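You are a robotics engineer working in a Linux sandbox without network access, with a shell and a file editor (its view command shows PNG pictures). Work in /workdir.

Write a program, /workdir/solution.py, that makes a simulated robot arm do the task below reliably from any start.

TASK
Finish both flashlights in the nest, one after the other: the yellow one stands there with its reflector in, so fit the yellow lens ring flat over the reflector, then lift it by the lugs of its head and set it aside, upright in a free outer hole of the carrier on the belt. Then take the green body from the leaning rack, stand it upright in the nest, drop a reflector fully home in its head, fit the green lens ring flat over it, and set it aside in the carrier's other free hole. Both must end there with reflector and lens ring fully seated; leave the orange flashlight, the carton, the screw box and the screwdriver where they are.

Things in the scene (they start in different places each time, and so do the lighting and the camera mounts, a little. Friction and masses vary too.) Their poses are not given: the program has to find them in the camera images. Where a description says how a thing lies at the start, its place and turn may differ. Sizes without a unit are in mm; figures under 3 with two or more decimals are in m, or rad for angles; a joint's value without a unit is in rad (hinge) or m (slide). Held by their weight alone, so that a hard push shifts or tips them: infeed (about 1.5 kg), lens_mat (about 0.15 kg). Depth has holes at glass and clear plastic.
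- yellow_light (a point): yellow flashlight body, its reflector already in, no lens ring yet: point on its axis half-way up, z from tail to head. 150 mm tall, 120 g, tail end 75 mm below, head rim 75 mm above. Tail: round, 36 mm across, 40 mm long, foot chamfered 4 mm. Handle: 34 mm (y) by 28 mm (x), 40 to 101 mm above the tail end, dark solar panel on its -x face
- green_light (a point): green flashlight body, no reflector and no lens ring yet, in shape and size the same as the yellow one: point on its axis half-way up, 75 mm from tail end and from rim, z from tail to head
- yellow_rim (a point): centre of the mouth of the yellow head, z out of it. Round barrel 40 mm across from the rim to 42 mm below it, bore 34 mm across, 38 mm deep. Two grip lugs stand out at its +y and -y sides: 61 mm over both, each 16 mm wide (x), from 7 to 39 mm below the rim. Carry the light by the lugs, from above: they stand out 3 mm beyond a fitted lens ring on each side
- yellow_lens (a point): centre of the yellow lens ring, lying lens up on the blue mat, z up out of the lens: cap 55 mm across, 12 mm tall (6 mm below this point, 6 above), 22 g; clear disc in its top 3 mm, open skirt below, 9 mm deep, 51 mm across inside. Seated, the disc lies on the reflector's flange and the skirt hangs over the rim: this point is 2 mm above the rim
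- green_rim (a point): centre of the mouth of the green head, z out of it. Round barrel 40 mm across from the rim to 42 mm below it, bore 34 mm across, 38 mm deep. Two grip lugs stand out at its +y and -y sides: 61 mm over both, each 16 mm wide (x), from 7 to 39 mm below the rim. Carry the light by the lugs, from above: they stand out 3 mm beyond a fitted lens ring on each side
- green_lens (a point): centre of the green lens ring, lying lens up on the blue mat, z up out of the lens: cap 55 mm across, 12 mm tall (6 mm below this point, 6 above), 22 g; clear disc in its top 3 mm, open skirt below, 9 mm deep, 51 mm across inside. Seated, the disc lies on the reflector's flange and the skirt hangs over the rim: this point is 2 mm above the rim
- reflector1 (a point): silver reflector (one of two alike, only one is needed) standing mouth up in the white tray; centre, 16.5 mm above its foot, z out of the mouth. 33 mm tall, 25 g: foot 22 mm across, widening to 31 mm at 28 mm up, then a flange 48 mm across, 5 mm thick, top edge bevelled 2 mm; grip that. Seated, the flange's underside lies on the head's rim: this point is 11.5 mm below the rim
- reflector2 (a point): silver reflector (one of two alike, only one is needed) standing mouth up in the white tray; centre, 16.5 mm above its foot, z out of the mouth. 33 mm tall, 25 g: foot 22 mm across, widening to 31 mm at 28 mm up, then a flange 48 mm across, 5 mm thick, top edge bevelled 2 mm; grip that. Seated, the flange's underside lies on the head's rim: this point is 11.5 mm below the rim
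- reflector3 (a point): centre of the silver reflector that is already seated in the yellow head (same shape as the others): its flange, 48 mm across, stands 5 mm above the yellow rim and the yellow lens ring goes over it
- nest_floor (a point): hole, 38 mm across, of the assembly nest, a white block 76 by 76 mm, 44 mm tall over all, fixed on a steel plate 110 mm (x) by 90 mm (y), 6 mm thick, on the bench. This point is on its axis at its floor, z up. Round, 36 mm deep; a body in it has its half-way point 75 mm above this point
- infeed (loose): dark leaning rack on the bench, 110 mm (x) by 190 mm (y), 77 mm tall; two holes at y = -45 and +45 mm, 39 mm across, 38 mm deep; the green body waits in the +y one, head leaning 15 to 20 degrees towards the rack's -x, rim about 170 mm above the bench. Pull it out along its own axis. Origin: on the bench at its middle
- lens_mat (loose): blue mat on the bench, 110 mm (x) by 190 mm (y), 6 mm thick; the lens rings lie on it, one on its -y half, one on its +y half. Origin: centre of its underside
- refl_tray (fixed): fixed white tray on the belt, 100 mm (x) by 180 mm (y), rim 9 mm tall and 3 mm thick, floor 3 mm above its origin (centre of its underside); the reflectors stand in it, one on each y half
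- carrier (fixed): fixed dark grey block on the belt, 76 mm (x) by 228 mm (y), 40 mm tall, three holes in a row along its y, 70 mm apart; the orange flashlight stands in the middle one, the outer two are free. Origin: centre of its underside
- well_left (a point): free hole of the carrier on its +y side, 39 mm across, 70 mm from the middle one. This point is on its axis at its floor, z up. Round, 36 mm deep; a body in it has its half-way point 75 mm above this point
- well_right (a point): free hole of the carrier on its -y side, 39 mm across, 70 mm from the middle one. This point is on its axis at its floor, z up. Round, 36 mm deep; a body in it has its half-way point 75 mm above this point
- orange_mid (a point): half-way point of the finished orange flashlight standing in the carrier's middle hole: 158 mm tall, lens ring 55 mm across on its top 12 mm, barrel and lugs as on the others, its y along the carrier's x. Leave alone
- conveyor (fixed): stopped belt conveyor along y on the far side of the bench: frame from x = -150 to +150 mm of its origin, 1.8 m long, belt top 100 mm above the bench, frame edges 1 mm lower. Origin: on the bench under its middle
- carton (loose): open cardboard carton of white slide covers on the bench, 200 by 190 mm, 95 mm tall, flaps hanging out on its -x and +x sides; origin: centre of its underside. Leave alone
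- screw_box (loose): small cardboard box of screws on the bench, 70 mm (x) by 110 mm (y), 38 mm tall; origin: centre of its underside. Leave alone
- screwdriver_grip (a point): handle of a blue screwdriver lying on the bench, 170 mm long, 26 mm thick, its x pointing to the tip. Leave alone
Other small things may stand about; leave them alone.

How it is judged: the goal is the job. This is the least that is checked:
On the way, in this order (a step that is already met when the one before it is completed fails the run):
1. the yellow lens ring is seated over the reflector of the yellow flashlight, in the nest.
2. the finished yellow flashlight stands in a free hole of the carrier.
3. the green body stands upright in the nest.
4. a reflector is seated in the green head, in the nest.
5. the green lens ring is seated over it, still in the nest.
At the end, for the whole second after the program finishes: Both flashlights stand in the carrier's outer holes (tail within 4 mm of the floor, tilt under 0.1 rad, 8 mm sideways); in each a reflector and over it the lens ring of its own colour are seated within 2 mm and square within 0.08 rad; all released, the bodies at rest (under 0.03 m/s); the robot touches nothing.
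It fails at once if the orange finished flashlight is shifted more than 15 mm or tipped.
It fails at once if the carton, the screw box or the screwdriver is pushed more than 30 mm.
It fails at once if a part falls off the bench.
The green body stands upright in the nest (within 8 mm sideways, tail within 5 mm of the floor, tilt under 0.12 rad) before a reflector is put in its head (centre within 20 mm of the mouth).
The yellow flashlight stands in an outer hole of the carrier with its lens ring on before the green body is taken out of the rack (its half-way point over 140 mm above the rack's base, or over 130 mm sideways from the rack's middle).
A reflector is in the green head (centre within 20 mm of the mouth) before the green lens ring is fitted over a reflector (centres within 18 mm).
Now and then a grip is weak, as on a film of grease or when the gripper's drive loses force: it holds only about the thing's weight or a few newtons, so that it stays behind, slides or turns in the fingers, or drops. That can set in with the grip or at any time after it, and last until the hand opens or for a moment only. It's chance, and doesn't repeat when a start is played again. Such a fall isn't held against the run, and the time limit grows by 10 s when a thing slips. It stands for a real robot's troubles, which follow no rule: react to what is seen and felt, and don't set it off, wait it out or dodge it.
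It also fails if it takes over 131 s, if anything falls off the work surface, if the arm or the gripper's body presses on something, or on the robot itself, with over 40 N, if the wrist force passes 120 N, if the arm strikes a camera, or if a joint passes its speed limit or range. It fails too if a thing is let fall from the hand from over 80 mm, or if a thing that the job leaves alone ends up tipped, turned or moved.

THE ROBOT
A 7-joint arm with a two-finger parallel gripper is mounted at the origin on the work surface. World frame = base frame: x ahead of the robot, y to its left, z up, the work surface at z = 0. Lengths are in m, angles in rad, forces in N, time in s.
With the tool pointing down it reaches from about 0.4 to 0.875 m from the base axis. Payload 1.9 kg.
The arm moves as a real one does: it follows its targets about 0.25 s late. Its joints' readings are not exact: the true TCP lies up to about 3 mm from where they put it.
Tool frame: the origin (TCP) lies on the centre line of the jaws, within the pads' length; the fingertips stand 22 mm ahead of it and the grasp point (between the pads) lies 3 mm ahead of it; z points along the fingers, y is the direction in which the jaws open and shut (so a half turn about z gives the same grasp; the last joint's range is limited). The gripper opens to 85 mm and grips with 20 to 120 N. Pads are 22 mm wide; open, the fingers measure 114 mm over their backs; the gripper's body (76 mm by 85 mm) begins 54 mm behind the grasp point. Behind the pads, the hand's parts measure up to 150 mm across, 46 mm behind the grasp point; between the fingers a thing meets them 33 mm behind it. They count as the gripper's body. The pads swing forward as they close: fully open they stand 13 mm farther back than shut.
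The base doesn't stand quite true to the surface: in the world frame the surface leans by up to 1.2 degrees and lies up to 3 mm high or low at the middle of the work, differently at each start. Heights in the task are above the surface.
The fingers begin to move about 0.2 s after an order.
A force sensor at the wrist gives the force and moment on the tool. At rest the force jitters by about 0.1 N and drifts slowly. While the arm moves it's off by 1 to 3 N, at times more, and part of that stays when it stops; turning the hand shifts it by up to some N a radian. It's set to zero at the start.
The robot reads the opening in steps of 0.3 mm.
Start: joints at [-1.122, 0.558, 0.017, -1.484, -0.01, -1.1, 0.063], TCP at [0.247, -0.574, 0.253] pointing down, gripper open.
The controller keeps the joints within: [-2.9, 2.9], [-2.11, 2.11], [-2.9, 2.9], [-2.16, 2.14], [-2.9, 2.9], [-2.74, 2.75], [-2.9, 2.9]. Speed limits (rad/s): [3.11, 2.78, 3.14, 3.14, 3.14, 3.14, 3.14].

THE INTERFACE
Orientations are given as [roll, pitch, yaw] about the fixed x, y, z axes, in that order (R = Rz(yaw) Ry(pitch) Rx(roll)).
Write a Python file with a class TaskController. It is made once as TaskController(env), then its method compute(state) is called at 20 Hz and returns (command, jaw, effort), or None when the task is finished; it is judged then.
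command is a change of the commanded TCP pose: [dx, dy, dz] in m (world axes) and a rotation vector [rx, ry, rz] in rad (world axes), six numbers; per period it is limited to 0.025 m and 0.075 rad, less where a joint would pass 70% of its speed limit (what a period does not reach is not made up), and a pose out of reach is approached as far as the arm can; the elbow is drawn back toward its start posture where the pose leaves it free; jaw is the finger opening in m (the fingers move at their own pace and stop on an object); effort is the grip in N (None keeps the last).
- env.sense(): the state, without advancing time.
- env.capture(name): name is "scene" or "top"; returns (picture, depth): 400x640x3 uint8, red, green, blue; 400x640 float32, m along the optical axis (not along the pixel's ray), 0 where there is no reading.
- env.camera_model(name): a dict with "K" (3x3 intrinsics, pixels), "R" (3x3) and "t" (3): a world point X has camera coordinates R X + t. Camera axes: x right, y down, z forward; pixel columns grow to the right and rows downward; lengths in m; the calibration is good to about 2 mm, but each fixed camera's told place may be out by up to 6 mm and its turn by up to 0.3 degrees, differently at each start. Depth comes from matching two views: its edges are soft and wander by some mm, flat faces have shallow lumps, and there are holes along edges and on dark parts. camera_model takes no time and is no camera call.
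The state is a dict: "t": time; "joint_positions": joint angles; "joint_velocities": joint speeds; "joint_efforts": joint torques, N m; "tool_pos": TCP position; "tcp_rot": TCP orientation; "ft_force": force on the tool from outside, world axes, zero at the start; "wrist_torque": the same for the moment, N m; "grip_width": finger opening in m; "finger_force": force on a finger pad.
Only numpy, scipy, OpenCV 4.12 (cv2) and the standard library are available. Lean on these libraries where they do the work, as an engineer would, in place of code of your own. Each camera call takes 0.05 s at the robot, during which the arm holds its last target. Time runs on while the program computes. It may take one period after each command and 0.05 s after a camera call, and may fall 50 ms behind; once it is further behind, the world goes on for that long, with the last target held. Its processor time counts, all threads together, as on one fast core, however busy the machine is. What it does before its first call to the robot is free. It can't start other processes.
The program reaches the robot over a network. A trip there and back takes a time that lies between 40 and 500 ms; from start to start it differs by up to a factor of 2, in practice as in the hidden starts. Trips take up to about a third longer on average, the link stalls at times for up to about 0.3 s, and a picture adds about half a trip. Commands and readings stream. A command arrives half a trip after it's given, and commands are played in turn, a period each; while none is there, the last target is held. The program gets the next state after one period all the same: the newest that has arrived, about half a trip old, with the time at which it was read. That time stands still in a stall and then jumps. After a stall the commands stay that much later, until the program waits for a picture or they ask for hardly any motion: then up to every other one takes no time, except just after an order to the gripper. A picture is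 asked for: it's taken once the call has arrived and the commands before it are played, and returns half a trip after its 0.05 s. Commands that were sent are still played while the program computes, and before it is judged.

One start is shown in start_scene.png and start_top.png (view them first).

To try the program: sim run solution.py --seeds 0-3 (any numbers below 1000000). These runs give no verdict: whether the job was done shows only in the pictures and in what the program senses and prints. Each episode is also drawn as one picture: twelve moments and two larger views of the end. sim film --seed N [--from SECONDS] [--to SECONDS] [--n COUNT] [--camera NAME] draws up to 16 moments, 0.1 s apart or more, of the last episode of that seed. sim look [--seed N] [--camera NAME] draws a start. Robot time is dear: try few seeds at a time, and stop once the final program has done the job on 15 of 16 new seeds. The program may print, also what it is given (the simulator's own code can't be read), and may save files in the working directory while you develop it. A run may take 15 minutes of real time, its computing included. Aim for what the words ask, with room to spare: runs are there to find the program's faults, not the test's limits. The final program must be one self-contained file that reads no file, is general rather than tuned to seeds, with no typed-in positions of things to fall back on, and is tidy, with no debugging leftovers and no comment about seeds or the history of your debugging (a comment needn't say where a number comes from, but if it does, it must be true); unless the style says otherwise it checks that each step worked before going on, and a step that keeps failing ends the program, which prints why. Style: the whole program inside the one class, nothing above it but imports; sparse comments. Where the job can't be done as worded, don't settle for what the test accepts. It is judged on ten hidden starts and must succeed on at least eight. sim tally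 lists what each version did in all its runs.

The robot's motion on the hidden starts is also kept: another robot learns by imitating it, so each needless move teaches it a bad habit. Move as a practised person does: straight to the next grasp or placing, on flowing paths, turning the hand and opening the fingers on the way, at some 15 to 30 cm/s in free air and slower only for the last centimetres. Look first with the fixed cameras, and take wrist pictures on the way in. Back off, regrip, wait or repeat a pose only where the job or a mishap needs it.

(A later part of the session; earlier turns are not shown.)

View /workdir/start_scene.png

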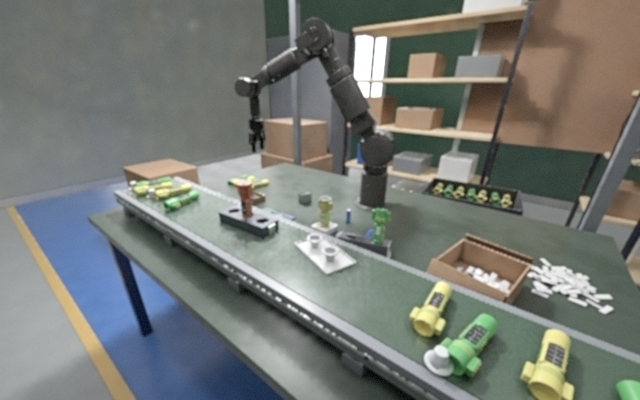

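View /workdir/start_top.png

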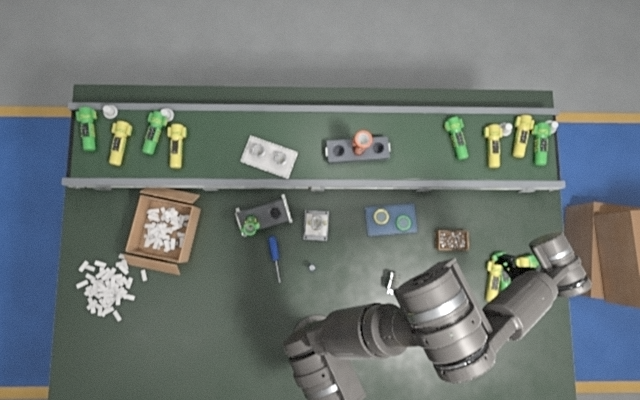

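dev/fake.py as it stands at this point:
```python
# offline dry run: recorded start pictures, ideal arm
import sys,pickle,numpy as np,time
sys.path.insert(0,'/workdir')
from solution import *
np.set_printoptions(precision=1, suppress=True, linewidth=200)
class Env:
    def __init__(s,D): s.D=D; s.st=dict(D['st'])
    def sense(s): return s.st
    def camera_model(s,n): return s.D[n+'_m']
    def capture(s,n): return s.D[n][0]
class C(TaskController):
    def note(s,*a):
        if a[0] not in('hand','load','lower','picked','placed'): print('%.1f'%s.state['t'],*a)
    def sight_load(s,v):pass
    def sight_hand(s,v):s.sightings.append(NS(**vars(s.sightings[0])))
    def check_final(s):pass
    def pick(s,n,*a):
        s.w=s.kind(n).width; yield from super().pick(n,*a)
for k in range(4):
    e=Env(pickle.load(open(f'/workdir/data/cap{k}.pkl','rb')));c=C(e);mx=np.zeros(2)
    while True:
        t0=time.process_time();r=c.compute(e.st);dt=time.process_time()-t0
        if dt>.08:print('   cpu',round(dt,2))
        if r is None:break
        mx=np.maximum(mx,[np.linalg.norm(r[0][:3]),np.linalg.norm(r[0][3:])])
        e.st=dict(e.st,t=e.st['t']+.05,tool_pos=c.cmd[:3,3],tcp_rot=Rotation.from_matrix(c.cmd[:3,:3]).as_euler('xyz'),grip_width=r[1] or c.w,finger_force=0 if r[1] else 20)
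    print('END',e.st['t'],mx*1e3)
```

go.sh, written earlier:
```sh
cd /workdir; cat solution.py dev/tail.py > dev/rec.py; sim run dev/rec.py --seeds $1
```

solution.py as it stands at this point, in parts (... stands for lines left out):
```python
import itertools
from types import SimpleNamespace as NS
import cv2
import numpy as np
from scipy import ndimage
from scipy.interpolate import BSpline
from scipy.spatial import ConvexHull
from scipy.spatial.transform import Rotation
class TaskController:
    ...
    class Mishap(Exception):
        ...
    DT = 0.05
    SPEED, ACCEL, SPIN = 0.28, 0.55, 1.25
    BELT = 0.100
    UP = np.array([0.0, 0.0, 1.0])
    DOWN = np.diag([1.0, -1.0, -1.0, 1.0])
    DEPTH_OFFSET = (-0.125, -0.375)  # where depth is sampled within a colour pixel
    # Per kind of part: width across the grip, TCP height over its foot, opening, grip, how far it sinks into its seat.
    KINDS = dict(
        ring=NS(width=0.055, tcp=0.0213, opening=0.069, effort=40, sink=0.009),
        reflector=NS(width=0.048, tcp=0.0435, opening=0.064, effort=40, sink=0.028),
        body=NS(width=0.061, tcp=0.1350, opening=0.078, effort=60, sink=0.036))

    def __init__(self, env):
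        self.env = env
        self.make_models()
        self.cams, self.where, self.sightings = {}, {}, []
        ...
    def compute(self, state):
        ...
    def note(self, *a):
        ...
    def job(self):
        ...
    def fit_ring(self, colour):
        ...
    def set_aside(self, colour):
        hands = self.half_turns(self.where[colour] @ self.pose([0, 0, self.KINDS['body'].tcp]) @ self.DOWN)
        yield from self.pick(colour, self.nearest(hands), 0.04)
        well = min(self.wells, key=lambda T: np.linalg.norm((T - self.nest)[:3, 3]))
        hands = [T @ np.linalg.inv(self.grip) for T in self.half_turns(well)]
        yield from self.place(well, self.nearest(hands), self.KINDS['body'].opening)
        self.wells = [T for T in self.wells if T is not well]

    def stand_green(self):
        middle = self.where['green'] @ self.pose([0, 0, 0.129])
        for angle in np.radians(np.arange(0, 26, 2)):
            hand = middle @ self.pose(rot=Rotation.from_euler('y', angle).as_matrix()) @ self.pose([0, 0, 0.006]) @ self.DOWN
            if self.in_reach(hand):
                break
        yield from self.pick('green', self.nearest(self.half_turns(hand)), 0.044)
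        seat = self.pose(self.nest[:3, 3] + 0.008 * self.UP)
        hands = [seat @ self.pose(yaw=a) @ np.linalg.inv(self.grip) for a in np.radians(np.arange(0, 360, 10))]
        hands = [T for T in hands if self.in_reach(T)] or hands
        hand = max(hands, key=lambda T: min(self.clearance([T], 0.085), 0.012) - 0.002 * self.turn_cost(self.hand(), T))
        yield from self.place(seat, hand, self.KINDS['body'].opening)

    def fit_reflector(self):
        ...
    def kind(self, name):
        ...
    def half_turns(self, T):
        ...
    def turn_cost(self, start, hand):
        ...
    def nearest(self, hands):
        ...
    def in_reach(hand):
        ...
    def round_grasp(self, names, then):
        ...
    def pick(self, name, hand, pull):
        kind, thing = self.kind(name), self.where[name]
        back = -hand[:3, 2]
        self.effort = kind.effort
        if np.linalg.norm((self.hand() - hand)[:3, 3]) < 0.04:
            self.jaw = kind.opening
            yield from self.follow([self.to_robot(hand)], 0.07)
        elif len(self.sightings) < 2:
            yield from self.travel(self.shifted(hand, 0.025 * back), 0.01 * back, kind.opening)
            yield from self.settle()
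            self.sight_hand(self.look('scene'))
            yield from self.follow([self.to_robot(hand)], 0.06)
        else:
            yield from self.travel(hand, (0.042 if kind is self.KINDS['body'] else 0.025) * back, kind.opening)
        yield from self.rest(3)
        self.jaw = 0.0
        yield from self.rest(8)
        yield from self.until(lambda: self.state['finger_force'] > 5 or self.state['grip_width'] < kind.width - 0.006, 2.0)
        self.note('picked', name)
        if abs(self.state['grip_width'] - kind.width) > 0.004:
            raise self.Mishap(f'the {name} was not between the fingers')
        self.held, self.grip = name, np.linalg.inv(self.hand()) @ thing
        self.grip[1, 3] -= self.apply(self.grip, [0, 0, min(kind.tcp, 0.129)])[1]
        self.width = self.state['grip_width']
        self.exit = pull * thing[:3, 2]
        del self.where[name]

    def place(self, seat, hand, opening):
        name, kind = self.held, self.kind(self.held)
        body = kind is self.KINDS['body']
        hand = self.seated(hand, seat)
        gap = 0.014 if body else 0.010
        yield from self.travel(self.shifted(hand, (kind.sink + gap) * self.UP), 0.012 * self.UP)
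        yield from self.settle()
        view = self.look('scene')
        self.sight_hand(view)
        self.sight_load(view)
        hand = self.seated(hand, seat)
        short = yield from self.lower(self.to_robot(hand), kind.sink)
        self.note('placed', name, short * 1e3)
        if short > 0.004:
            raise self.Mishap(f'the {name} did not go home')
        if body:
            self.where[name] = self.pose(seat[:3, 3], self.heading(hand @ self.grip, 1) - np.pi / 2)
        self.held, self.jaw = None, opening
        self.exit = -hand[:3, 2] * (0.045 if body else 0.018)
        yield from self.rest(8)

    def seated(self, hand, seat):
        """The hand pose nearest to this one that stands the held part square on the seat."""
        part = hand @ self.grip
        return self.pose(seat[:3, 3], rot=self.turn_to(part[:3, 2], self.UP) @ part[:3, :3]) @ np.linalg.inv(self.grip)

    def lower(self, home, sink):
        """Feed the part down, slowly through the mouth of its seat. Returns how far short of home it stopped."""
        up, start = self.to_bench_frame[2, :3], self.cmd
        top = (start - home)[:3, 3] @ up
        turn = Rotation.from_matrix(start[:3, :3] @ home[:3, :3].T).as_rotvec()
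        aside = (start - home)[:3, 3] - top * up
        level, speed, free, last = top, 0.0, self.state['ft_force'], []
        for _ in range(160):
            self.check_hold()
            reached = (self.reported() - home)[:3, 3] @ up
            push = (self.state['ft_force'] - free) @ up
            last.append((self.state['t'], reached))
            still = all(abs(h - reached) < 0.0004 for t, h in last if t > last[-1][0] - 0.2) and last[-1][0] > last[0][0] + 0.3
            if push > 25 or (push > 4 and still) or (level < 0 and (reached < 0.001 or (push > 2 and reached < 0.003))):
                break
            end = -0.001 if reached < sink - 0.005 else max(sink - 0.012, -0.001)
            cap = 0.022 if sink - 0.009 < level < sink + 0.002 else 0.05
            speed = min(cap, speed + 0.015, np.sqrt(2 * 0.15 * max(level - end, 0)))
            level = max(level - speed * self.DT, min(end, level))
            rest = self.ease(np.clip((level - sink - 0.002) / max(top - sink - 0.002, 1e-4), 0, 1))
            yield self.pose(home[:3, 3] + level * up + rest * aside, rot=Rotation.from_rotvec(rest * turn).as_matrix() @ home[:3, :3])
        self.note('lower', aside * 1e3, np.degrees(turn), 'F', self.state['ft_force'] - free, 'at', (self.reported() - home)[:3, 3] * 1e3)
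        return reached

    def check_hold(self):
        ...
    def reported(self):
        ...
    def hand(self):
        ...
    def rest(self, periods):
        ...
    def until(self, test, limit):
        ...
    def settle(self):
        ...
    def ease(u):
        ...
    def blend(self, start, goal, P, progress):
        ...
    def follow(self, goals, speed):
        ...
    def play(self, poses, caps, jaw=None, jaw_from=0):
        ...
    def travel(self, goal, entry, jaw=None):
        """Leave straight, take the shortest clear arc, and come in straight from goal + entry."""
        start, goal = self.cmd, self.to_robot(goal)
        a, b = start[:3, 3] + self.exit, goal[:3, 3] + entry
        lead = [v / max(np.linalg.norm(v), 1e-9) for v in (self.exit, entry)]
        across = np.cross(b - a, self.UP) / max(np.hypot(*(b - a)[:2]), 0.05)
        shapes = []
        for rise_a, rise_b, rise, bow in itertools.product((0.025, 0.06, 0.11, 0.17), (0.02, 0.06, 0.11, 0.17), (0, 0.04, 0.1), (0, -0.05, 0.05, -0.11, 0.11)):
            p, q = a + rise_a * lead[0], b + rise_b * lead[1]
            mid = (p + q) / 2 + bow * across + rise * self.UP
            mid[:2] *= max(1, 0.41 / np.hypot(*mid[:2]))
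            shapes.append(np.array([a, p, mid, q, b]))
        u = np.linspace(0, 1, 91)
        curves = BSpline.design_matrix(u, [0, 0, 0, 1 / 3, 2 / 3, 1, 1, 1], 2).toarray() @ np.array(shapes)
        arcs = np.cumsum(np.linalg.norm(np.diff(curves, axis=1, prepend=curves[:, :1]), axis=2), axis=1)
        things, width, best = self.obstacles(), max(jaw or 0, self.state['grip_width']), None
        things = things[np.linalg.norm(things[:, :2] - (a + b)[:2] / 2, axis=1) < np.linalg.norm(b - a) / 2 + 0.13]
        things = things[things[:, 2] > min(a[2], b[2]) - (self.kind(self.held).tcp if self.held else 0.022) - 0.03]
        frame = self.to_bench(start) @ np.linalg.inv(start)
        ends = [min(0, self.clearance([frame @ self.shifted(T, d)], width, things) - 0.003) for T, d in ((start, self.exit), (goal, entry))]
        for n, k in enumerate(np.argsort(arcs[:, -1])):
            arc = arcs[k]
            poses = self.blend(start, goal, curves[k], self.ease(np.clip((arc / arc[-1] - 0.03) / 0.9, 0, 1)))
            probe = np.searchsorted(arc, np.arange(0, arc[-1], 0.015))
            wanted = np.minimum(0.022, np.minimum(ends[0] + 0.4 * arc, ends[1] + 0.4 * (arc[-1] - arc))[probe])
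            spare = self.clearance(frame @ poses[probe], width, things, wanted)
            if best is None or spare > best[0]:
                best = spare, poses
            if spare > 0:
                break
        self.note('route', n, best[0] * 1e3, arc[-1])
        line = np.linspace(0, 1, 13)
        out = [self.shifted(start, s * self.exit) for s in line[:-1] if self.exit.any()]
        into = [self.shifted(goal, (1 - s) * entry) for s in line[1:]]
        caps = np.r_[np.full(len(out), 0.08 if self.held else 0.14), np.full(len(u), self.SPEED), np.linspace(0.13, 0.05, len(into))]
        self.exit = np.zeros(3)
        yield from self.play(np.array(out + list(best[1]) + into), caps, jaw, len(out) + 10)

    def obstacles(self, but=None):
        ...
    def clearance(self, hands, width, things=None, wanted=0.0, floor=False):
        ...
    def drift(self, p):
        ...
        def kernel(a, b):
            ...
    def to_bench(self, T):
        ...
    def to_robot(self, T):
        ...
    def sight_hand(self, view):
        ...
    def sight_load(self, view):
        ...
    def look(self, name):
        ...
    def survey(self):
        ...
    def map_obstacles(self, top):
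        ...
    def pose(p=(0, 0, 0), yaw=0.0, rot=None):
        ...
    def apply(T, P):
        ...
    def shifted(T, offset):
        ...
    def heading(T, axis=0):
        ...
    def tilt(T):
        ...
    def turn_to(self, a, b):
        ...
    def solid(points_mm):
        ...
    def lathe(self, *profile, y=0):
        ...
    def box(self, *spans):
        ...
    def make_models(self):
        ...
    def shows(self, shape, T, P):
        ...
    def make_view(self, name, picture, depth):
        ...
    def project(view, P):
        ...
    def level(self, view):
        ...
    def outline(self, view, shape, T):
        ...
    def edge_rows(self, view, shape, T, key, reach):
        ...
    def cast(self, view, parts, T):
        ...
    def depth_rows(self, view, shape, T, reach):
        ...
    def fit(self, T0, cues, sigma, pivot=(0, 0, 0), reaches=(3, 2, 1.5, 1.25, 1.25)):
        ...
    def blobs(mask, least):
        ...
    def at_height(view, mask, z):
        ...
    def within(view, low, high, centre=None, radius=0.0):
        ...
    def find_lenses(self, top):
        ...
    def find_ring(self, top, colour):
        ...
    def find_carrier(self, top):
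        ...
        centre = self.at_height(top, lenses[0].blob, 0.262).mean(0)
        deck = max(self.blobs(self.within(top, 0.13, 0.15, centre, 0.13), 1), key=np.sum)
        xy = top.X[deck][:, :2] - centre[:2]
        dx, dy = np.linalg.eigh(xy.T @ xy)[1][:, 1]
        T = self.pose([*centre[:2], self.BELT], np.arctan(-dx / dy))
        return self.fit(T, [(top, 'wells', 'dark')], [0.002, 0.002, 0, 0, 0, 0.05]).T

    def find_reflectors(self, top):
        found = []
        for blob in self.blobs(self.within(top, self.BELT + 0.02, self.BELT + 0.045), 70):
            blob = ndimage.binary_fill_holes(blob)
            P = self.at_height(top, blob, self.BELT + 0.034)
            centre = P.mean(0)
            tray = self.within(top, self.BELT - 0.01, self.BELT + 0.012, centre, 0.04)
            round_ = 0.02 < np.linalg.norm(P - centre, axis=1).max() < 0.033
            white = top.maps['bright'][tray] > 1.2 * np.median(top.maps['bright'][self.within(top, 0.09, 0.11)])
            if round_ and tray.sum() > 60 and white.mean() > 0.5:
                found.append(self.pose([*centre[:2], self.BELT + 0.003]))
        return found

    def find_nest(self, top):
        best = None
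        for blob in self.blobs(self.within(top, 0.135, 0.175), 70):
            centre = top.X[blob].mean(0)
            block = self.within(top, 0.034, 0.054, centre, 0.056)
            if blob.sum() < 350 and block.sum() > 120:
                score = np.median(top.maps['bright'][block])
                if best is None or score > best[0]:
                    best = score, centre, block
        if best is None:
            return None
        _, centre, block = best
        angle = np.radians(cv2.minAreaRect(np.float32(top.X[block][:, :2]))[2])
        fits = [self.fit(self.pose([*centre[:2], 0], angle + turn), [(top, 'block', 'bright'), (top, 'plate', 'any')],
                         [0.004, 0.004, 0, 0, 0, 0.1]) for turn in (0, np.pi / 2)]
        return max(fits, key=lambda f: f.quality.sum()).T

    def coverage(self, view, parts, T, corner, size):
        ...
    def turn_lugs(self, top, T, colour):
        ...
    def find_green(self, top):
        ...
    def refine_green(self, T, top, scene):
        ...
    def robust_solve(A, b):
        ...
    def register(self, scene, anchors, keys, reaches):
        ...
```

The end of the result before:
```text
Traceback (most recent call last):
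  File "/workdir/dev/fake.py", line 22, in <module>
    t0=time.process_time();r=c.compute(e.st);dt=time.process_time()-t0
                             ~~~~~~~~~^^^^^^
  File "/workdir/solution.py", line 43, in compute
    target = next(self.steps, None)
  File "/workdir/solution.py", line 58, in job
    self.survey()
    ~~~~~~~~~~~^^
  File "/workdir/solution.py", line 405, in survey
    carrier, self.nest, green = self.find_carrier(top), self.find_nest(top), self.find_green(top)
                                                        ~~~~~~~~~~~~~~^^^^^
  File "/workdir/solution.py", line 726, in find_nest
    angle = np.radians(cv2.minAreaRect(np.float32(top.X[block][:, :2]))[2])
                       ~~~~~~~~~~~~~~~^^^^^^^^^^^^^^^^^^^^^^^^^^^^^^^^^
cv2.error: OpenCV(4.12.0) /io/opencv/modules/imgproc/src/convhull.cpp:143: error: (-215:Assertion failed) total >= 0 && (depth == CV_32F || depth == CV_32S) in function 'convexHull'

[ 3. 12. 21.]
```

```bash
cd /workdir; sed -i 's/np.float32(top.X\[block\]\[:, :2\])/top.X[block][:, :2].copy()/' solution.py; OMP_NUM_THREADS=1 python3 dev/fake.py 2>&1| grep -v survey
```

```text
0.0 green [ 354.3 -217.3  170. ] [0.8 0.3 0.5 0.8 0.9]
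0.0 room yellow ring 16.679513480631016
0.0 route 132 3.1599751755302767 0.9992449232310873
   cpu 1.54
5.8 route 9 5.5055313482638075 0.33969286503924445
10.6 route 3 3.0 0.2674497368902794
14.9 route 3 3.000000000000012 0.5261058578834912
18.8 route 4 3.0 0.3563893058868384
   cpu 0.09
23.4 room reflector 1 14.201502018449496
23.4 route 0 3.0 0.2702152714419362
26.1 route 0 2.120128879386219 0.2935859407681762
30.0 room green ring 11.47218246992911
30.0 route 6 2.4674029771952384 0.4116287454695242
33.1 route 3 2.8238133008605013 0.4117793545789516
38.1 route 12 0.007681455149979172 0.3646568414307524
END 43.99999999999964 [14.3 63.2]
0.0 green [ 329.4 -294.9  167.9] [0.5 0.2 0.4 0.6 0.9]
0.0 room yellow ring 26.707630232135735
0.0 route 36 15.085815028779516 0.838412272773102
   cpu 0.88
5.3 route 4 0.9450794819622841 0.39222767051146284
10.4 route 3 3.0 0.34488119457270405
15.0 route 3 4.95062278540267 0.5658300644791145
19.0 route 4 0.5643031725424617 0.2829347017803255
   cpu 0.11
23.3 room reflector 2 13.07331812069315
23.3 route 0 3.221460996872611 0.21965572233686867
25.9 route 1 0.15380330591007602 0.2515157647626491
29.6 room green ring 14.473195277035
29.6 route 5 1.345359760548618 0.46419673268349887
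32.9 route 4 4.081636719858377 0.46797130740480664
38.1 route 239 -1.4363232809780877 0.7634304710265669
   cpu 0.6
END 45.14999999999957 [14.4 63.6]
0.0 green [ 413.8 -323.   168.5] [0.9 0.3 0.5 0.7 0.9]
0.0 room yellow ring 12.018407189686414
0.0 route 92 2.115798580337062 0.875694452402511
   cpu 1.19
5.4 route 3 3.8449201376507016 0.403015703520482
10.5 route 3 1.7389557000616063 0.3267689204938229
15.0 route 3 6.93117078800588 0.3548767461408342
18.6 route 2 2.5683482456371682 0.23243167444453097
   cpu 0.11
22.8 room reflector 1 13.503867726161332
22.8 route 0 2.959542328826729 0.7809037905947452
27.5 route 37 4.595065191245331 0.8307427986656769
   cpu 0.17
33.3 room green ring 15.24260976535325
33.3 route 6 0.30278379070368744 0.4821934913822843
36.7 route 3 3.8342263521942215 0.4825499158604589
42.0 route 3 0.17116562450781095 0.34225630485380776
END 48.04999999999941 [14.3 65. ]
0.0 green [ 295.  -299.9  166.6] [0.7 0.2 0.5 0.3 0.8]
0.0 room yellow ring 39.1783831821043
0.0 route 100 1.8877655754604254 1.0113291078304423
   cpu 1.25
5.8 route 3 2.084856157502139 0.37235931975055103
10.8 route 3 3.98989734317573 0.3139795894426882
15.3 route 7 2.3832535762315783 0.5120559653896204
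19.1 route 8 3.0 0.4283406902097463
24.1 room reflector 1 15.231385797545974
24.1 route 0 3.0 0.26269980903796786
26.8 route 0 0.7544450391527222 0.2826355423709958
30.6 room green ring 14.508800857508865
30.6 route 10 5.538766416614622 0.3108280908495518
33.2 route 10 4.411931459100453 0.3172173704084598
37.9 route 6 0.9889009190213044 0.3717454986653921
END 43.79999999999965 [14.4 63.1]
```

```bash
cd /workdir; cat > dev/ed.py <<'E'
class Ed:
    def __init__(s,f='/workdir/solution.py'): s.f=f; s.s=open(f).read()
    def rep(s,a,b):
        assert s.s.count(a)==1,(s.s.count(a),a); s.s=s.s.replace(a,b)
    def cut(s,a,b,new):
        assert s.s.count(a)==1,(s.s.count(a),a); i=s.s.index(a); j=s.s.index(b,i+1); s.s=s.s[:i]+new+s.s[j:]
    def save(s): open(s.f,'w').write(s.s)
E
cd dev; python3 - <<'E'
from ed import Ed
e=Ed()
e.cut("    def find_reflectors","    def find_nest",'''    def find_reflectors(self, top):
        """The reflectors that stand in the tray: round things of their height with the whitest floor about them."""
        found = []
        for blob in self.blobs(self.within(top, self.BELT + 0.02, self.BELT + 0.045), 70):
            P = self.at_height(top, ndimage.binary_fill_holes(blob), self.BELT + 0.034)
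            centre = P.mean(0)
            floor = self.within(top, self.BELT - 0.01, self.BELT + 0.012, centre, 0.04)
            if 0.02 < np.linalg.norm(P - centre, axis=1).max() < 0.033 and floor.sum() > 60:
                found.append((np.percentile(top.maps['bright'][floor] - 4 * abs(top.maps['green'][floor]), 60), centre))
        best = max(found, key=lambda f: f[0], default=None)
        return [self.pose([*c[:2], self.BELT + 0.003]) for _, c in found if np.linalg.norm(c - best[1]) < 0.16]

''')
e.rep("""            arc = arcs[k]
""","""            arc = arcs[k]
            if best and arc[-1] >= best[0]:
                break
""")
e.cut("            if best is None or spare > best[0]:","        line = np.linspace","""            cost = arc[-1] + 15 * max(-spare, 0)
            if best is None or cost < best[0]:
                best = cost, poses, spare, arc[-1]
        self.note('route', n, best[2] * 1e3, best[3])
""")
e.rep("""        well = min(self.wells, key=lambda T: np.linalg.norm((T - self.nest)[:3, 3]))
""","""        well = min(self.wells, key=self.well_cost)
""")
e.rep("""    def stand_green(self):""",'''    def well_cost(self, well):
        """Fill the far hole first, unless a flashlight there would hide the nest from the scene camera."""
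        sight, offset = (self.cams['scene'][1] - self.nest)[:2, 3], (well - self.nest)[:2, 3]
        aside = abs(sight[0] * offset[1] - sight[1] * offset[0]) / np.linalg.norm(sight)
        return -np.linalg.norm(offset) - 10 * min(aside, 0.06)

    def stand_green(self):''')
e.save()
E
cd ..; OMP_NUM_THREADS=1 python3 dev/fake.py 2>&1| grep -E "route|cpu|END|room refl" | awk '{printf "%s | ", substr($0,1,60)} /END/{print ""}'; bash dev/go.sh 1
```

```text
0.0 route 133 3.1599751755302767 0.9992449232310873 |    cpu 1.33 | 5.8 route 10 5.5055313482638075 0.33969286503924445 | 10.6 route 11 -1.0081429653841476 0.3451225385436173 | 15.2 route 9 3.000000000000012 0.6463005016155438 | 19.5 route 5 3.0 0.3563893058868383 |    cpu 0.16 | 24.1 room reflector 1 14.201502018449496 | 24.1 route 1 3.0 0.2702152714419362 | 26.8 route 1 2.120128879386226 0.2935859407681762 | 30.6 route 4 -0.08671198252079362 0.4033872434590588 | 33.7 route 4 2.8238133008605013 0.4117793545789516 | 38.7 route 4 3.0 0.2674492606104913 | END 44.29999999999962 [14.3 65.1] | 
0.0 route 37 15.085815028779516 0.838412272773102 |    cpu 0.82 | 5.3 route 5 0.9450794819622841 0.39222767051146284 | 10.4 route 95 -4.696057991170656 0.48691780699660275 |    cpu 0.21 | 15.5 route 10 2.2473266143952646 0.6883187613769431 | 19.9 route 5 0.5643031725423784 0.2829347017803254 |    cpu 0.11 | 24.2 room reflector 2 13.07331812069315 | 24.2 route 1 3.2214609968726458 0.21965572233686867 | 26.8 route 2 0.15380330591010377 0.2515157647626492 | 30.5 route 5 -0.04089466618930129 0.46045218164143764 | 33.7 route 5 4.081636719858433 0.46797130740480664 | 39.0 route 4 3.0 0.34488202620632213 | END 44.79999999999959 [14.4 64.1] | 
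0.0 route 93 2.115798580337062 0.875694452402511 |    cpu 1.09 | 5.4 route 4 3.8449201376507016 0.403015703520482 | 10.5 route 4 0.17116562450797748 0.3422566598459858 | 15.0 route 4 0.3319472179204759 0.43776832608303934 | 18.8 route 3 2.568348245637196 0.23243167444453092 |    cpu 0.11 | 23.0 room reflector 2 17.387255886224693 | 23.0 route 1 4.89410618624023 0.38254018220161384 | 26.2 route 1 4.540732646539973 0.38713185472676637 | 30.4 route 4 1.8778356913089176 0.4752093624304023 |    cpu 0.08 | 33.7 route 4 3.8342263521942215 0.4825499158604589 | 39.0 route 4 1.738937837697102 0.32676844764575563 | END 45.04999999999958 [14.3 65. ] | 
0.0 route 101 1.8877655754604254 1.0113291078304423 |    cpu 1.6 | 5.8 route 4 2.084856157502139 0.37235931975055103 | 10.8 route 6 0.9905681146912017 0.3717460711832925 | 15.5 route 4 5.490492472208989 0.4170582540113288 | 19.1 route 9 3.0 0.42834069020974624 |    cpu 0.17 | 24.1 room reflector 1 15.231385797545974 | 24.1 route 1 3.0 0.2626998090379678 | 26.8 route 1 0.7544450391527222 0.28263554237099586 | 30.6 route 10 -0.5642237233550139 0.302355495769009 |    cpu 0.09 | 33.2 route 11 4.411931459100425 0.3172173704084596 | 37.9 route 4 3.989897343175761 0.31397902099764474 |    cpu 0.09 | END 43.59999999999966 [14.4 63.8] | 
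seed 1: ran (63.89 s, 0.6 s of it while the program computed)
  peaks (forces smoothed over 0.04 s; joint_speed as a share of its limit): {'wrist_N': 74.19, 'joint_speed': 0.3}
  printed:
    0.0 green [ 295.3 -299.5  167.1] [65 19 46 28 87]
    0.0 survey {'yellow': ([413.4,  61.4,   8. ]), 'green': ([ 343.9, -300.3,   25.2]), 'yellow ring': ([430. , 365.3,   6. ]), 'green ring': ([429.1, 278.9,   6. ]), 'reflector 1': ([644.7, 174.5, 103. ]), 'reflector 2': ([646.4, 254. , 103. ])} 54.0 18.9
    0.0 room yellow ring 39.18
    0.0 route 101 1.87 1.01
    7.1 hand [ 0.5  4.4 -2.5] was [ 0.   0.  -3.8] [83 49]
    8.7 picked yellow ring
    8.7 route 4 2.18 0.37
    12.1 hand [ 0.4  4.7 -2.2] was [ 0.4  4.2 -3.2] [89 35]
    13.3 lower [-0.   0.3  0. ] [-0. -0.  0.] F [-1.2  0.4 29.3] at [ 0.4 -0.4  2.8]
    13.3 placed yellow ring 2.81
    15.3 picked yellow
    15.3 route 7 1.0 0.37
    19.2 hand [-0.8  3.2 -3.1] was [ 0.4  4.4 -2.8] [95 46]
    19.2 load [ 0.1 -0.3 -0.3] [85 32]
    21.8 lower [-0.7 -0.3  0. ] [-0.3 -0.   0. ] F [-0.9  0.6 13.2] at [ 0.1 -0.5  1.9]
    21.8 placed yellow 1.92
    22.2 route 4 4.85 0.42
    26.2 picked green
    26.2 route 9 3.0 0.43
    30.6 hand [ 0.7  5.2 -1.8] was [ 0.1  4.3 -2.9] [85 51]
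    30.6 load [0.5 0.7 0. ] [90 45]
    33.3 lower [ 0.3  0.5 -0. ] [ 0.2 -0.1 -0. ] F [ 2.5 -2.2  0.7] at [ 0.2 -0.4  0.8]
    33.3 placed green 0.82
    33.7 room reflector 1 15.23
    33.7 route 1 3.0 0.26
    36.8 picked reflector 1
    36.8 route 1 0.71 0.28
    40.1 hand [ 0.3  4.8 -2.1] was [ 0.2  4.6 -2.7] [90 41]
    42.5 lower [-0.  0.  0.] [-0.  0. -0.] F [-1.3  2.3 50.2] at [ 0.7 -0.5  3.3]
    42.5 placed reflector 1 3.31
    42.9 room green ring 14.51
    42.9 route 11 5.13 0.31
    46.0 picked green ring
    46.0 route 11 4.37 0.32
    49.3 hand [-0.   5.1 -1.2] was [ 0.2  4.7 -2.6] [91 40]
    50.6 lower [-0.1  0.1  0. ] [-0. -0.  0.] F [-0.6 -0.3 25.1] at [ 0.4 -0.4  2.8]
    50.6 placed green ring 2.84
    52.6 picked green
    52.6 route 4 3.98 0.31
    56.2 hand [-0.8  3.6 -3.1] was [-0.1  4.  -2.5] [91 48]
    56.2 load [ 0.2 -0.7 -0.1] [92 45]
    59.1 lower [ 0.  -0.5 -0. ] [-0.1 -0.   0. ] F [ 1.5 -3.   6.9] at [ 0.2 -0.5  1.3]
    59.1 placed green 1.26
    key 7833
seed 1 drawn, picture: /workdir/pics/film_7_1.png
1 run
```

View /workdir/pics/film_7_1.png

```bash
cd /workdir; cat > dev/plot.py <<'E'
import pickle,sys,numpy as np,cv2
D=pickle.load(open(f'/workdir/data/run_{sys.argv[1]}.pkl','rb'));L=D['log']
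t=np.array([l[0]['t'] for l in L]);t0,t1=(float(sys.argv[2]),float(sys.argv[3])) if len(sys.argv)>2 else (0,t[-1])
W=1900;img=np.full((1100,W,3),255,np.uint8);X=((t-t0)/(t1-t0)*W)
def pl(y,lo,hi,top,h,col):
    p=np.c_[X,top+h-np.clip((np.array(y)-lo)/(hi-lo),0,1)*h].astype(np.int32);cv2.polylines(img,[p],False,col,1,cv2.LINE_AA)
for k in range(int(t0),int(t1)+1):
    x=int((k-t0)/(t1-t0)*W);cv2.line(img,(x,0),(x,1100),(230,230,230));cv2.putText(img,str(k),(x,12),0,.35,(0,0,0))
F=np.array([l[0]['ft_force'] for l in L]);P=np.array([l[0]['tool_pos'] for l in L]);C=np.array([l[1][:3,3] for l in L])
for v in range(-20,60,10):pl(F[:,0]*0+v,-20,60,20,480,(210,210,210))
for i,c in enumerate(((0,0,255),(0,160,0),(255,0,0))):pl(F[:,i],-20,60,20,480,c)
pl(P[:,2],0,.4,500,300,(255,0,0));pl(C[:,2],0,.4,500,300,(200,200,100))
pl(np.r_[0,np.linalg.norm(np.diff(C,axis=0),axis=1)*20],0,.4,500,300,(0,0,200))
pl([l[0]['grip_width'] for l in L],.03,.09,800,290,(0,0,0));pl([l[0]['finger_force'] for l in L],0,100,800,290,(200,0,200))
for i,s in D['notes']:
    if s.split()[0] in('picked','placed','mishap'):cv2.putText(img,s[:22],(int(X[min(i,len(X)-1)]),40+(i%5)*12),0,.4,(0,0,0))
cv2.imwrite('/workdir/pics/p.png',img)
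E
python3 dev/plot.py 7833
```

View /workdir/pics/p.png

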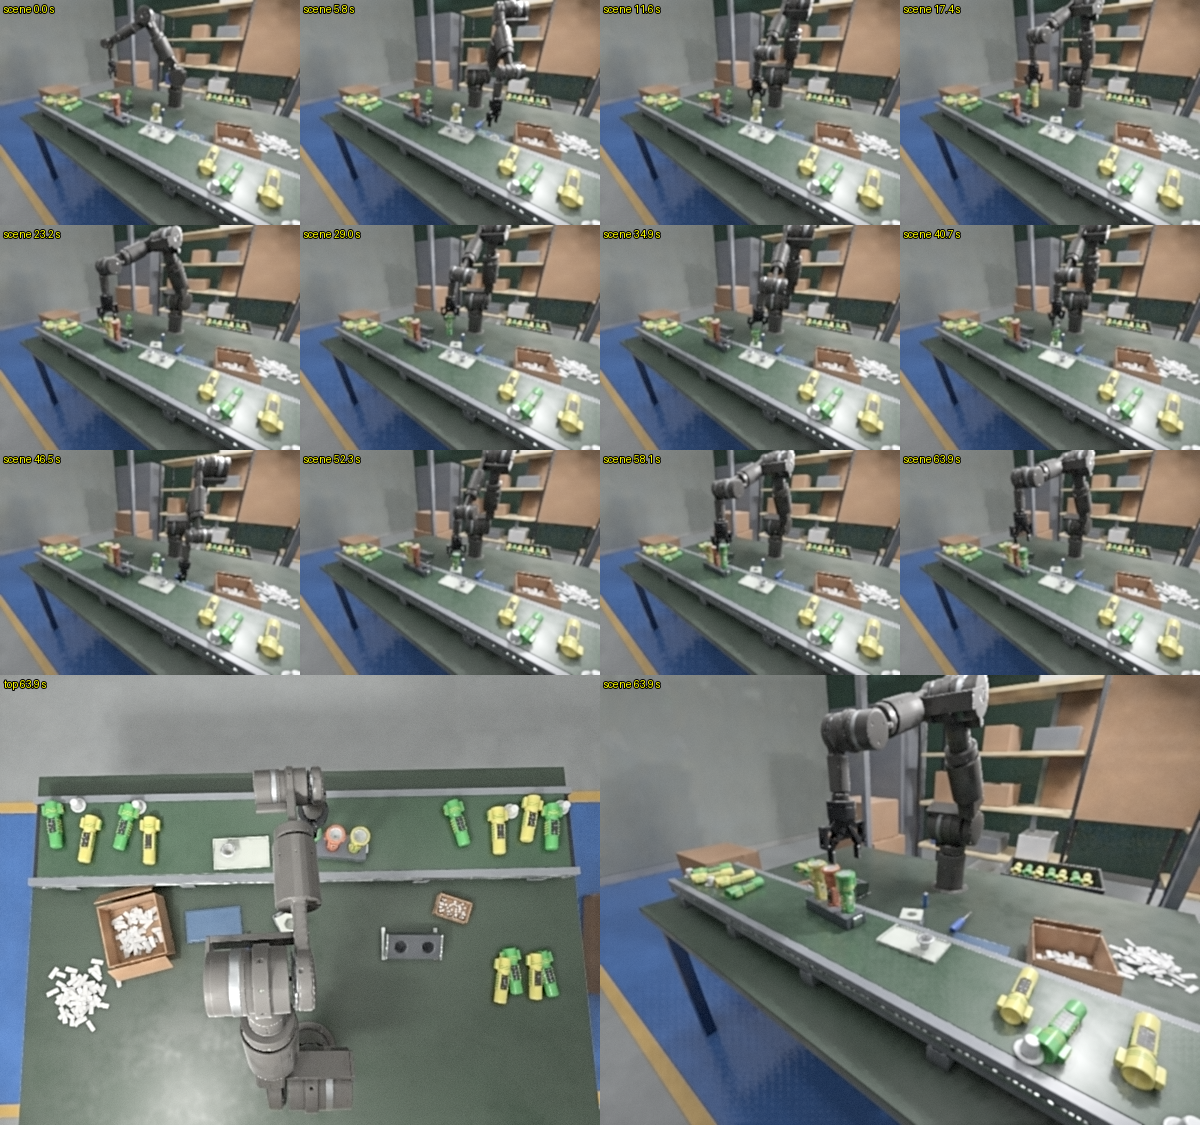

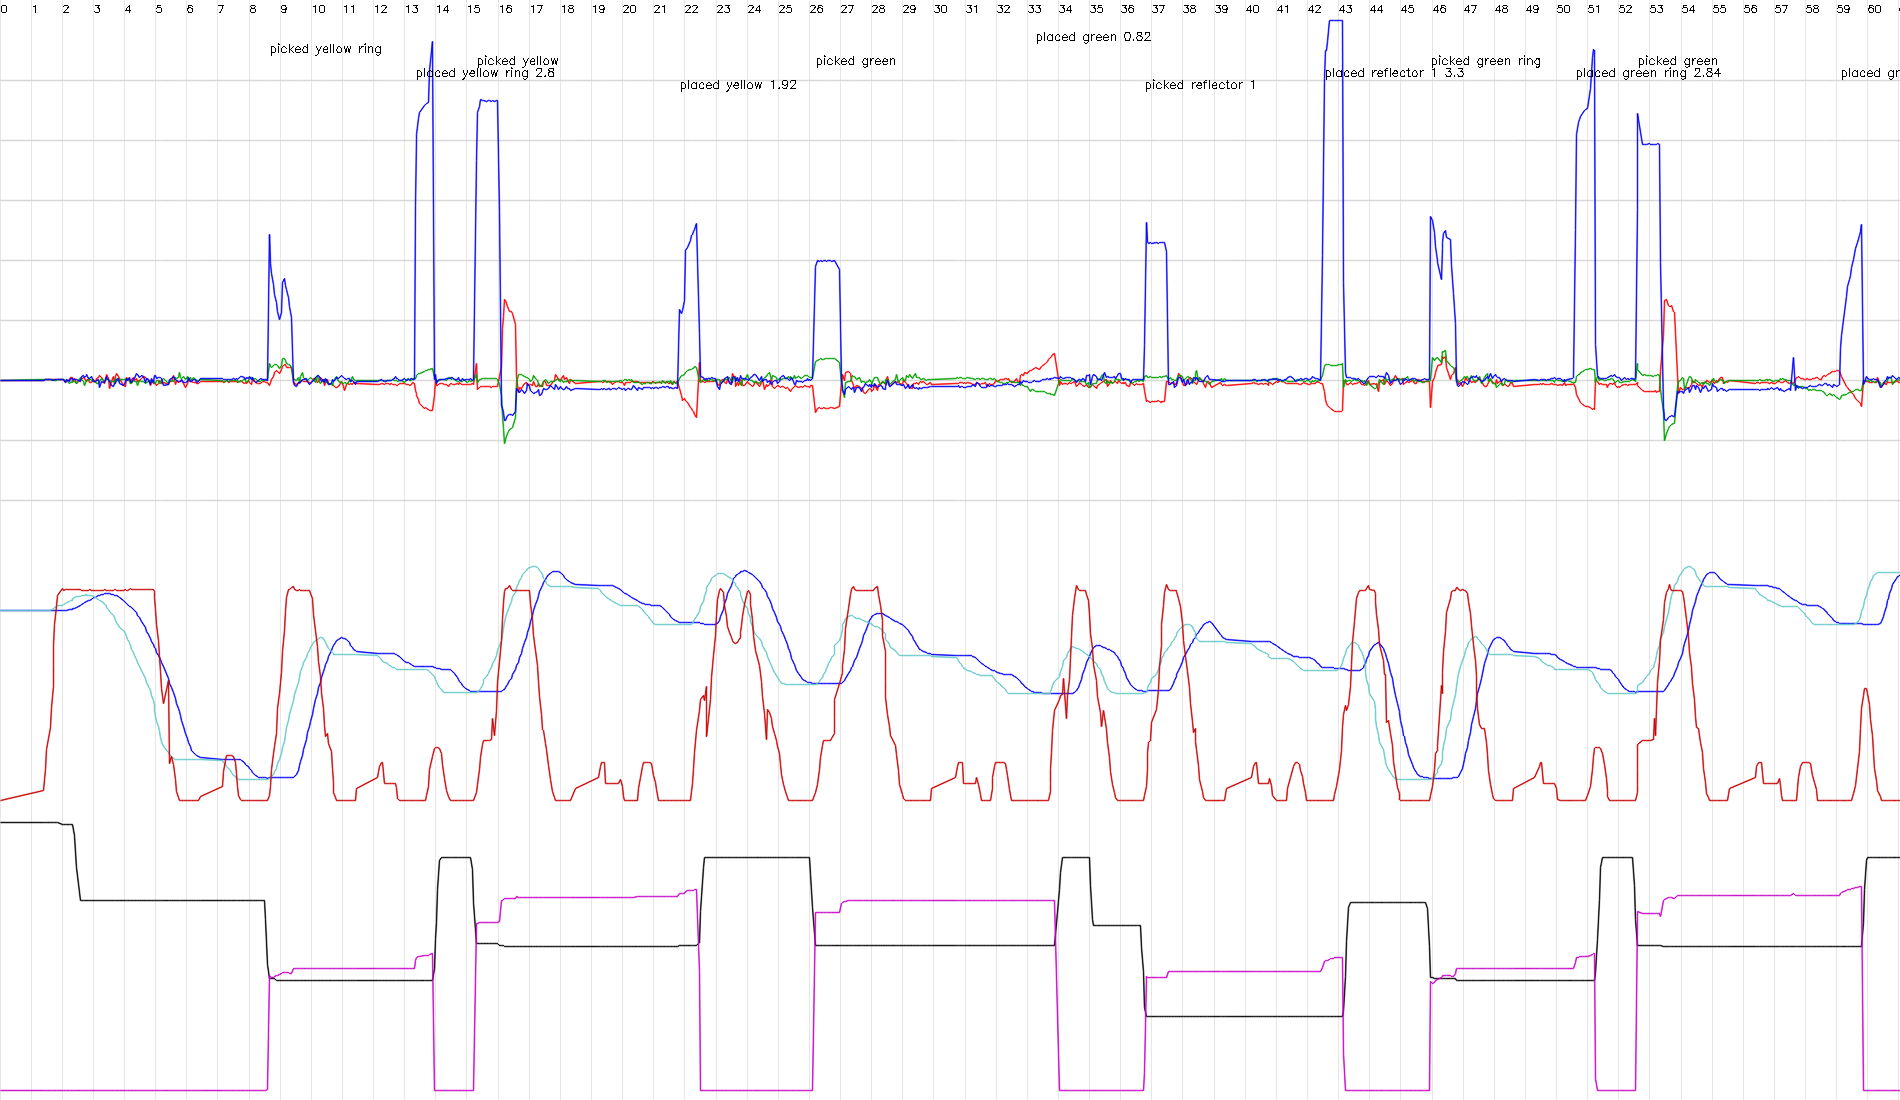

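```bash
cd /workdir/dev; python3 - <<'E'
import pickle,numpy as np
D=pickle.load(open('../data/run_7833.pkl','rb'));print('true z drift at belt touch',122-(D['M']@[.7001,.3597,.1164,1])[2]*1e3)
from ed import Ed
e=Ed()
e.rep("opening=0.069, effort=40","opening=0.069, effort=25");e.rep("opening=0.064, effort=40","opening=0.064, effort=25");e.rep("effort=60","effort=35")
e.rep("""        yield from self.rest(8)
        yield from self.until(lambda: self.state['finger""","""        yield from self.rest(8)
        self.sight_hand(self.look('scene'))
        yield from self.until(lambda: self.state['finger""")
e.rep("np.linalg.inv(self.hand()) @ thing","np.linalg.inv(self.to_bench(self.reported())) @ self.shifted(thing, -0.001 * self.UP)")
e.rep("short = yield from self.lower(self.to_robot(hand), kind.sink)","short = yield from self.lower(self.to_robot(hand), kind.sink, 0.007 if body else 1)")
e.rep("def lower(self, home, sink):","def lower(self, home, sink, probe):")
e.rep("end = -0.001 if reached < sink - 0.005 else max(sink - 0.012, -0.001)","end = -0.0008 if reached < sink - 0.002 and push < 10 else max(sink - probe, -0.0008)")
e.rep("cap = 0.022 if sink - 0.009 < level < sink + 0.002 else 0.05","cap = 0.018 if sink - 0.007 < level < sink + 0.002 else 0.05")
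e.rep("0.08 if self.held else 0.14","0.08 if self.held else 0.11")
e.save()
E
bash go.sh 0,2,3,4 2>&1 | grep -v -E "route|room|picked"
```

```text
true z drift at belt touch -1.2723917342229498
seed 0: ran (71.3 s, 0.9 s of it while the program computed)
  peaks (forces smoothed over 0.04 s; joint_speed as a share of its limit): {'wrist_N': 38.24, 'joint_speed': 0.49}
  printed:
    0.0 green [ 329.8 -294.9  167.7] [49 18 43 61 88]
    0.0 survey {'yellow': ([472.1, -98.6,   8. ]), 'green': ([ 376.2, -306.8,   25.6]), 'yellow ring': ([377.5, 216.6,   6. ]), 'green ring': ([404.4, 308.5,   6. ]), 'reflector 1': ([ 689.9, -172.2,  103. ]), 'reflector 2': ([681.5, -95. , 103. ])} -22.0 18.64
    6.6 hand [4.2 1.3 6.9] was [0. 0. 5.] [87 35]
    8.6 hand [3.7 1.2 8. ] was [3.9 1.3 6.1] [88 36]
    12.6 hand [2.2 0.8 8.2] was [3.7 1.2 6.5] [91 45]
    14.2 lower [-0.9 -0.2 -0. ] [ 0. -0.  0.] F [-0.   0.  -0.1] at [ 0.  -0.3  1. ]
    14.2 placed yellow ring 0.98
    16.6 hand [1.7 1.3 7.6] was [2.9 1.  7.1] [90 41]
    21.4 hand [4.  0.4 7.6] was [3.5 0.9 7.2] [95 43]
    21.4 load [-0.1 -0.7 -0.1] [90 58]
    24.8 lower [ 0.2 -0.6 -0. ] [-0.2  0.   0. ] F [6.  0.6 1.6] at [ 1.  -0.3  1. ]
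    24.8 placed yellow 0.99
    30.5 hand [0.4 1.  8.2] was [2.  1.3 7.1] [93 45]
    34.6 hand [3.2 0.4 7.3] was [2.1 1.  7.4] [94 59]
    34.6 load [ 1.5 -0.5  0.1] [92 49]
    37.6 lower [ 1.1 -0.4 -0. ] [-0.1 -0.3 -0. ] F [-0.3 -3.5  0.7] at [ 0.1 -0.5  0.8]
    37.6 placed green 0.86
    41.4 hand [ 1.  -0.3  7.4] was [2.4 0.3 7.2] [95 47]
    44.5 hand [2.3 0.9 9.2] was [2.  0.8 7.4] [93 54]
    46.6 lower [-0.  0.  0.] [0. 0. 0.] F [-0.   0.   0.2] at [0.1 0.3 0.8]
    46.6 placed reflector 2 0.81
    51.0 hand [4.3 2.3 7.9] was [3.7 1.  7.3] [90 52]
    55.1 hand [2.8 0.8 9.4] was [2.  0.9 7.6] [94 47]
    56.7 lower [ 0. -0. -0.] [ 0. -0.  0.] F [0.3 0.1 0.2] at [-0.  -1.   0.8]
    56.7 placed green ring 0.8
    59.2 hand [1.9 0.3 7. ] was [2.1 0.9 7.7] [92 39]
    63.4 hand [2.9 0.7 8.6] was [3.2 0.4 7.5] [94 54]
    63.4 load [ 0.1 -1.7  0. ] [89 31]
    66.5 lower [-0.1 -0.4 -0. ] [-0.5 -0.   0. ] F [5.8 2.  1.4] at [1.  0.1 0.9]
    66.5 placed green 0.86
    key 5820
seed 2: ran (51.0 s, 1.21 s of it while the program computed)
  peaks (forces smoothed over 0.04 s; joint_speed as a share of its limit): {'wrist_N': 32.0, 'joint_speed': 0.38}
  printed:
    0.0 green [ 354.4 -217.4  170. ] [82 26 45 80 93]
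    0.0 survey {'yellow': ([457. ,  94.6,   8. ]), 'green': ([ 399.4, -240.1,   28.8]), 'yellow ring': ([430.3, 338.2,   6. ]), 'green ring': ([398.6, 439.4,   6. ]), 'reflector 1': ([679.4, -56.8, 103. ]), 'reflector 2': ([ 658.7, -133.7,  103. ])} -38.0 19.64
    7.3 hand [ 4.7  4.5 -0.8] was [ 0.   0.  -2.1] [83 48]
    9.1 hand [ 5.1  5.1 -0.1] was [ 4.4  4.4 -1.3] [82 47]
    12.2 hand [5.1 2.4 0.1] was [ 4.6  4.6 -1.1] [91 50]
    13.6 lower [ 0.2 -0.9 -0. ] [ 0.  0. -0.] F [-0.3  0.1 -0. ] at [ 0.1 -0.3  0.8]
    13.6 placed yellow ring 0.84
    15.8 hand [4.5 3.  1.1] was [ 4.8  3.8 -0.8] [89 50]
    19.5 hand [ 3.4  3.  -0.6] was [ 4.8  3.7 -0.2] [88 49]
    19.5 load [-0.5  0.   0.5] [88 62]
    22.1 lower [-0.7  0.  -0. ] [0.  0.1 0. ] F [ 0.1 -0.1  0.4] at [ 0.  -0.3  0.9]
    22.1 placed yellow 0.91
    27.4 hand [ 4.6  1.6 -0.9] was [ 4.5  3.4 -0.9] [85 59]
    31.4 hand [4.5 3.  2.8] was [ 4.7  3.3 -0.5] [93 57]
    31.4 load [-1.2  0.7  0.5] [88 61]
    33.9 lower [ 1.  -0.4 -0. ] [0.5 0.9 0. ] F [-1.1 -0.   0.1] at [-0.  -1.1  0.8]
    33.9 placed green 0.84
    37.6 hand [3.4 3.1 1.2] was [ 4.6  3.1 -0.2] [89 54]
    40.6 hand [4.3 3.4 1.8] was [4.6 3.3 0.1] [90 53]
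    42.5 lower [0.  0.1 0. ] [-0.  0.  0.] F [0.1 0.1 0.3] at [ 0.  -0.3  0.7]
    42.5 placed reflector 1 0.72
    46.5 hand [5.1 5.1 0.7] was [ 4.7  4.2 -0. ] [88 51]
    Stopped: the green ring slipped out of the fingers
    key 4299
seed 3: ran (49.7 s, 0.72 s of it while the program computed)
  peaks (forces smoothed over 0.04 s; joint_speed as a share of its limit): {'wrist_N': 39.91, 'joint_speed': 0.37}
  printed:
    0.0 green [ 413.9 -323.   168.5] [86 30 48 74 89]
    0.0 survey {'yellow': ([ 412.4, -129.1,    8. ]), 'green': ([ 462.8, -325.5,   26.7]), 'yellow ring': ([485.5, 202.8,   6. ]), 'green ring': ([501.2, 290.6,   6. ]), 'reflector 1': ([680.5, 230.3, 103. ]), 'reflector 2': ([629.7, 165.9, 103. ])} 30.0 19.06
    6.4 hand [ 0.7  1.  -1.1] was [ 0.   0.  -2.9] [82 19]
    8.2 hand [1.5 0.7 0.8] was [ 0.7  1.  -1.9] [86 32]
    11.9 hand [ 1.8 -3.4 -1.9] was [ 1.1  0.8 -1.2] [90 54]
    13.3 lower [ 0.5 -2.   0. ] [-0. -0. -0.] F [-0.2 -0.1  0.3] at [-0.  -0.3  0.8]
    13.3 placed yellow ring 0.82
    15.7 hand [ 2.3 -2.9 -0.3] was [ 1.6 -1.1 -1.7] [88 54]
    19.4 hand [ 1.4 -1.2 -0.2] was [ 1.7 -1.  -1.2] [91 29]
    19.4 load [-0.1 -0.8 -0.2] [93 90]
    22.1 lower [-0.1 -0.4 -0. ] [-0.  0. -0.] F [ 0.1  0.2 -0.2] at [ 0.  -0.3  1. ]
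    22.1 placed yellow 0.96
    26.9 hand [ 2.2 -2.9  0.8] was [ 2.2 -1.8 -1.5] [87 26]
    30.3 hand [ 1.9 -2.1  1.6] was [ 1.9 -1.9 -0.8] [91 63]
    30.3 load [ 3.4 -0.1 -0. ] [83 73]
    32.9 lower [0.3 0.2 0. ] [-0.  -1.3 -0. ] F [-0.1  2.1  0.5] at [-0.1 -0.2  0.9]
    32.9 placed green 0.9
    37.2 hand [ 1.6 -0.8  0. ] was [ 1.2  0.1 -0.4] [87 43]
    40.9 hand [ 2.1 -1.8 -1.1] was [ 1.9 -1.9 -0.4] [92 62]
    42.8 lower [0.  0.2 0. ] [-0. -0.  0.] F [ 0.2  0.1 -0.1] at [-0.1 -0.4  1. ]
    42.8 placed reflector 2 0.99
    47.1 hand [1.4 1.3 1.4] was [ 1.1  0.1 -0.3] [83 33]
    Stopped: the green ring slipped out of the fingers
    key 7339
seed 4: ran (32.01 s, 0.71 s of it while the program computed)
  peaks (forces smoothed over 0.04 s; joint_speed as a share of its limit): {'wrist_N': 42.75, 'joint_speed': 0.51}
  printed:
    0.0 green [ 391.6 -129.4  167.7] [58 25 35 18 70]
    0.0 survey {'yellow': ([471.3,  26. ,   8. ]), 'green': ([ 438.7, -144.2,   26.1]), 'yellow ring': ([344.7, 287.3,   6. ]), 'green ring': ([373.3, 375.4,   6. ]), 'reflector 1': ([ 644.9, -130.3,  103. ]), 'reflector 2': ([ 645.8, -216. ,  103. ])} -42.0 19.25
    6.6 hand [-0.8  0.8  2.9] was [0.  0.  1.5] [89 47]
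    8.3 hand [-0.6  1.2  2.2] was [-0.8  0.8  2.4] [88 49]
    11.7 hand [ 0.3 -0.6  2.5] was [-0.7  1.   2.2] [94 57]
    13.1 lower [ 0.5 -0.7 -0. ] [-0.  0. -0.] F [-0.1 -0.   0.3] at [ 0.  -0.3  0.9]
    13.1 placed yellow ring 0.87
    15.3 hand [ 0.  -0.1  2.4] was [-0.2  0.3  2.2] [91 49]
    18.8 hand [ 0.4 -0.3  2. ] was [-0.   0.   2.1] [92 38]
    18.8 load [ 0.1 -1.6  0.1] [91 44]
    21.4 lower [ 0. -0. -0.] [-0.7 -0.1  0. ] F [6.7 0.6 2. ] at [ 0.8 -0.1  2.6]
    21.4 placed yellow 2.66
    25.8 hand [ 1.1 -1.1  2.2] was [-0.1  0.1  2.1] [91 45]
    28.9 hand [ 0.4 -0.9  3.5] was [ 0.1 -0.   2.2] [87 49]
    28.9 load [ 0.8 -0.1  0.3] [86 39]
    30.4 lower [ 0.3  0.  -0. ] [-0.  -0.2  0. ] F [-3.  -7.2 14.7] at [ 0.1  0.3 31.2]
    30.4 placed green 31.23
    Stopped: the green did not go home
    key 7146
seed 0 drawn, picture: /workdir/pics/film_11_0.png
seed 2 drawn, picture: /workdir/pics/film_11_2.png
seed 3 drawn, picture: /workdir/pics/film_11_3.png
seed 4 drawn, picture: /workdir/pics/film_11_4.png
4 run
```

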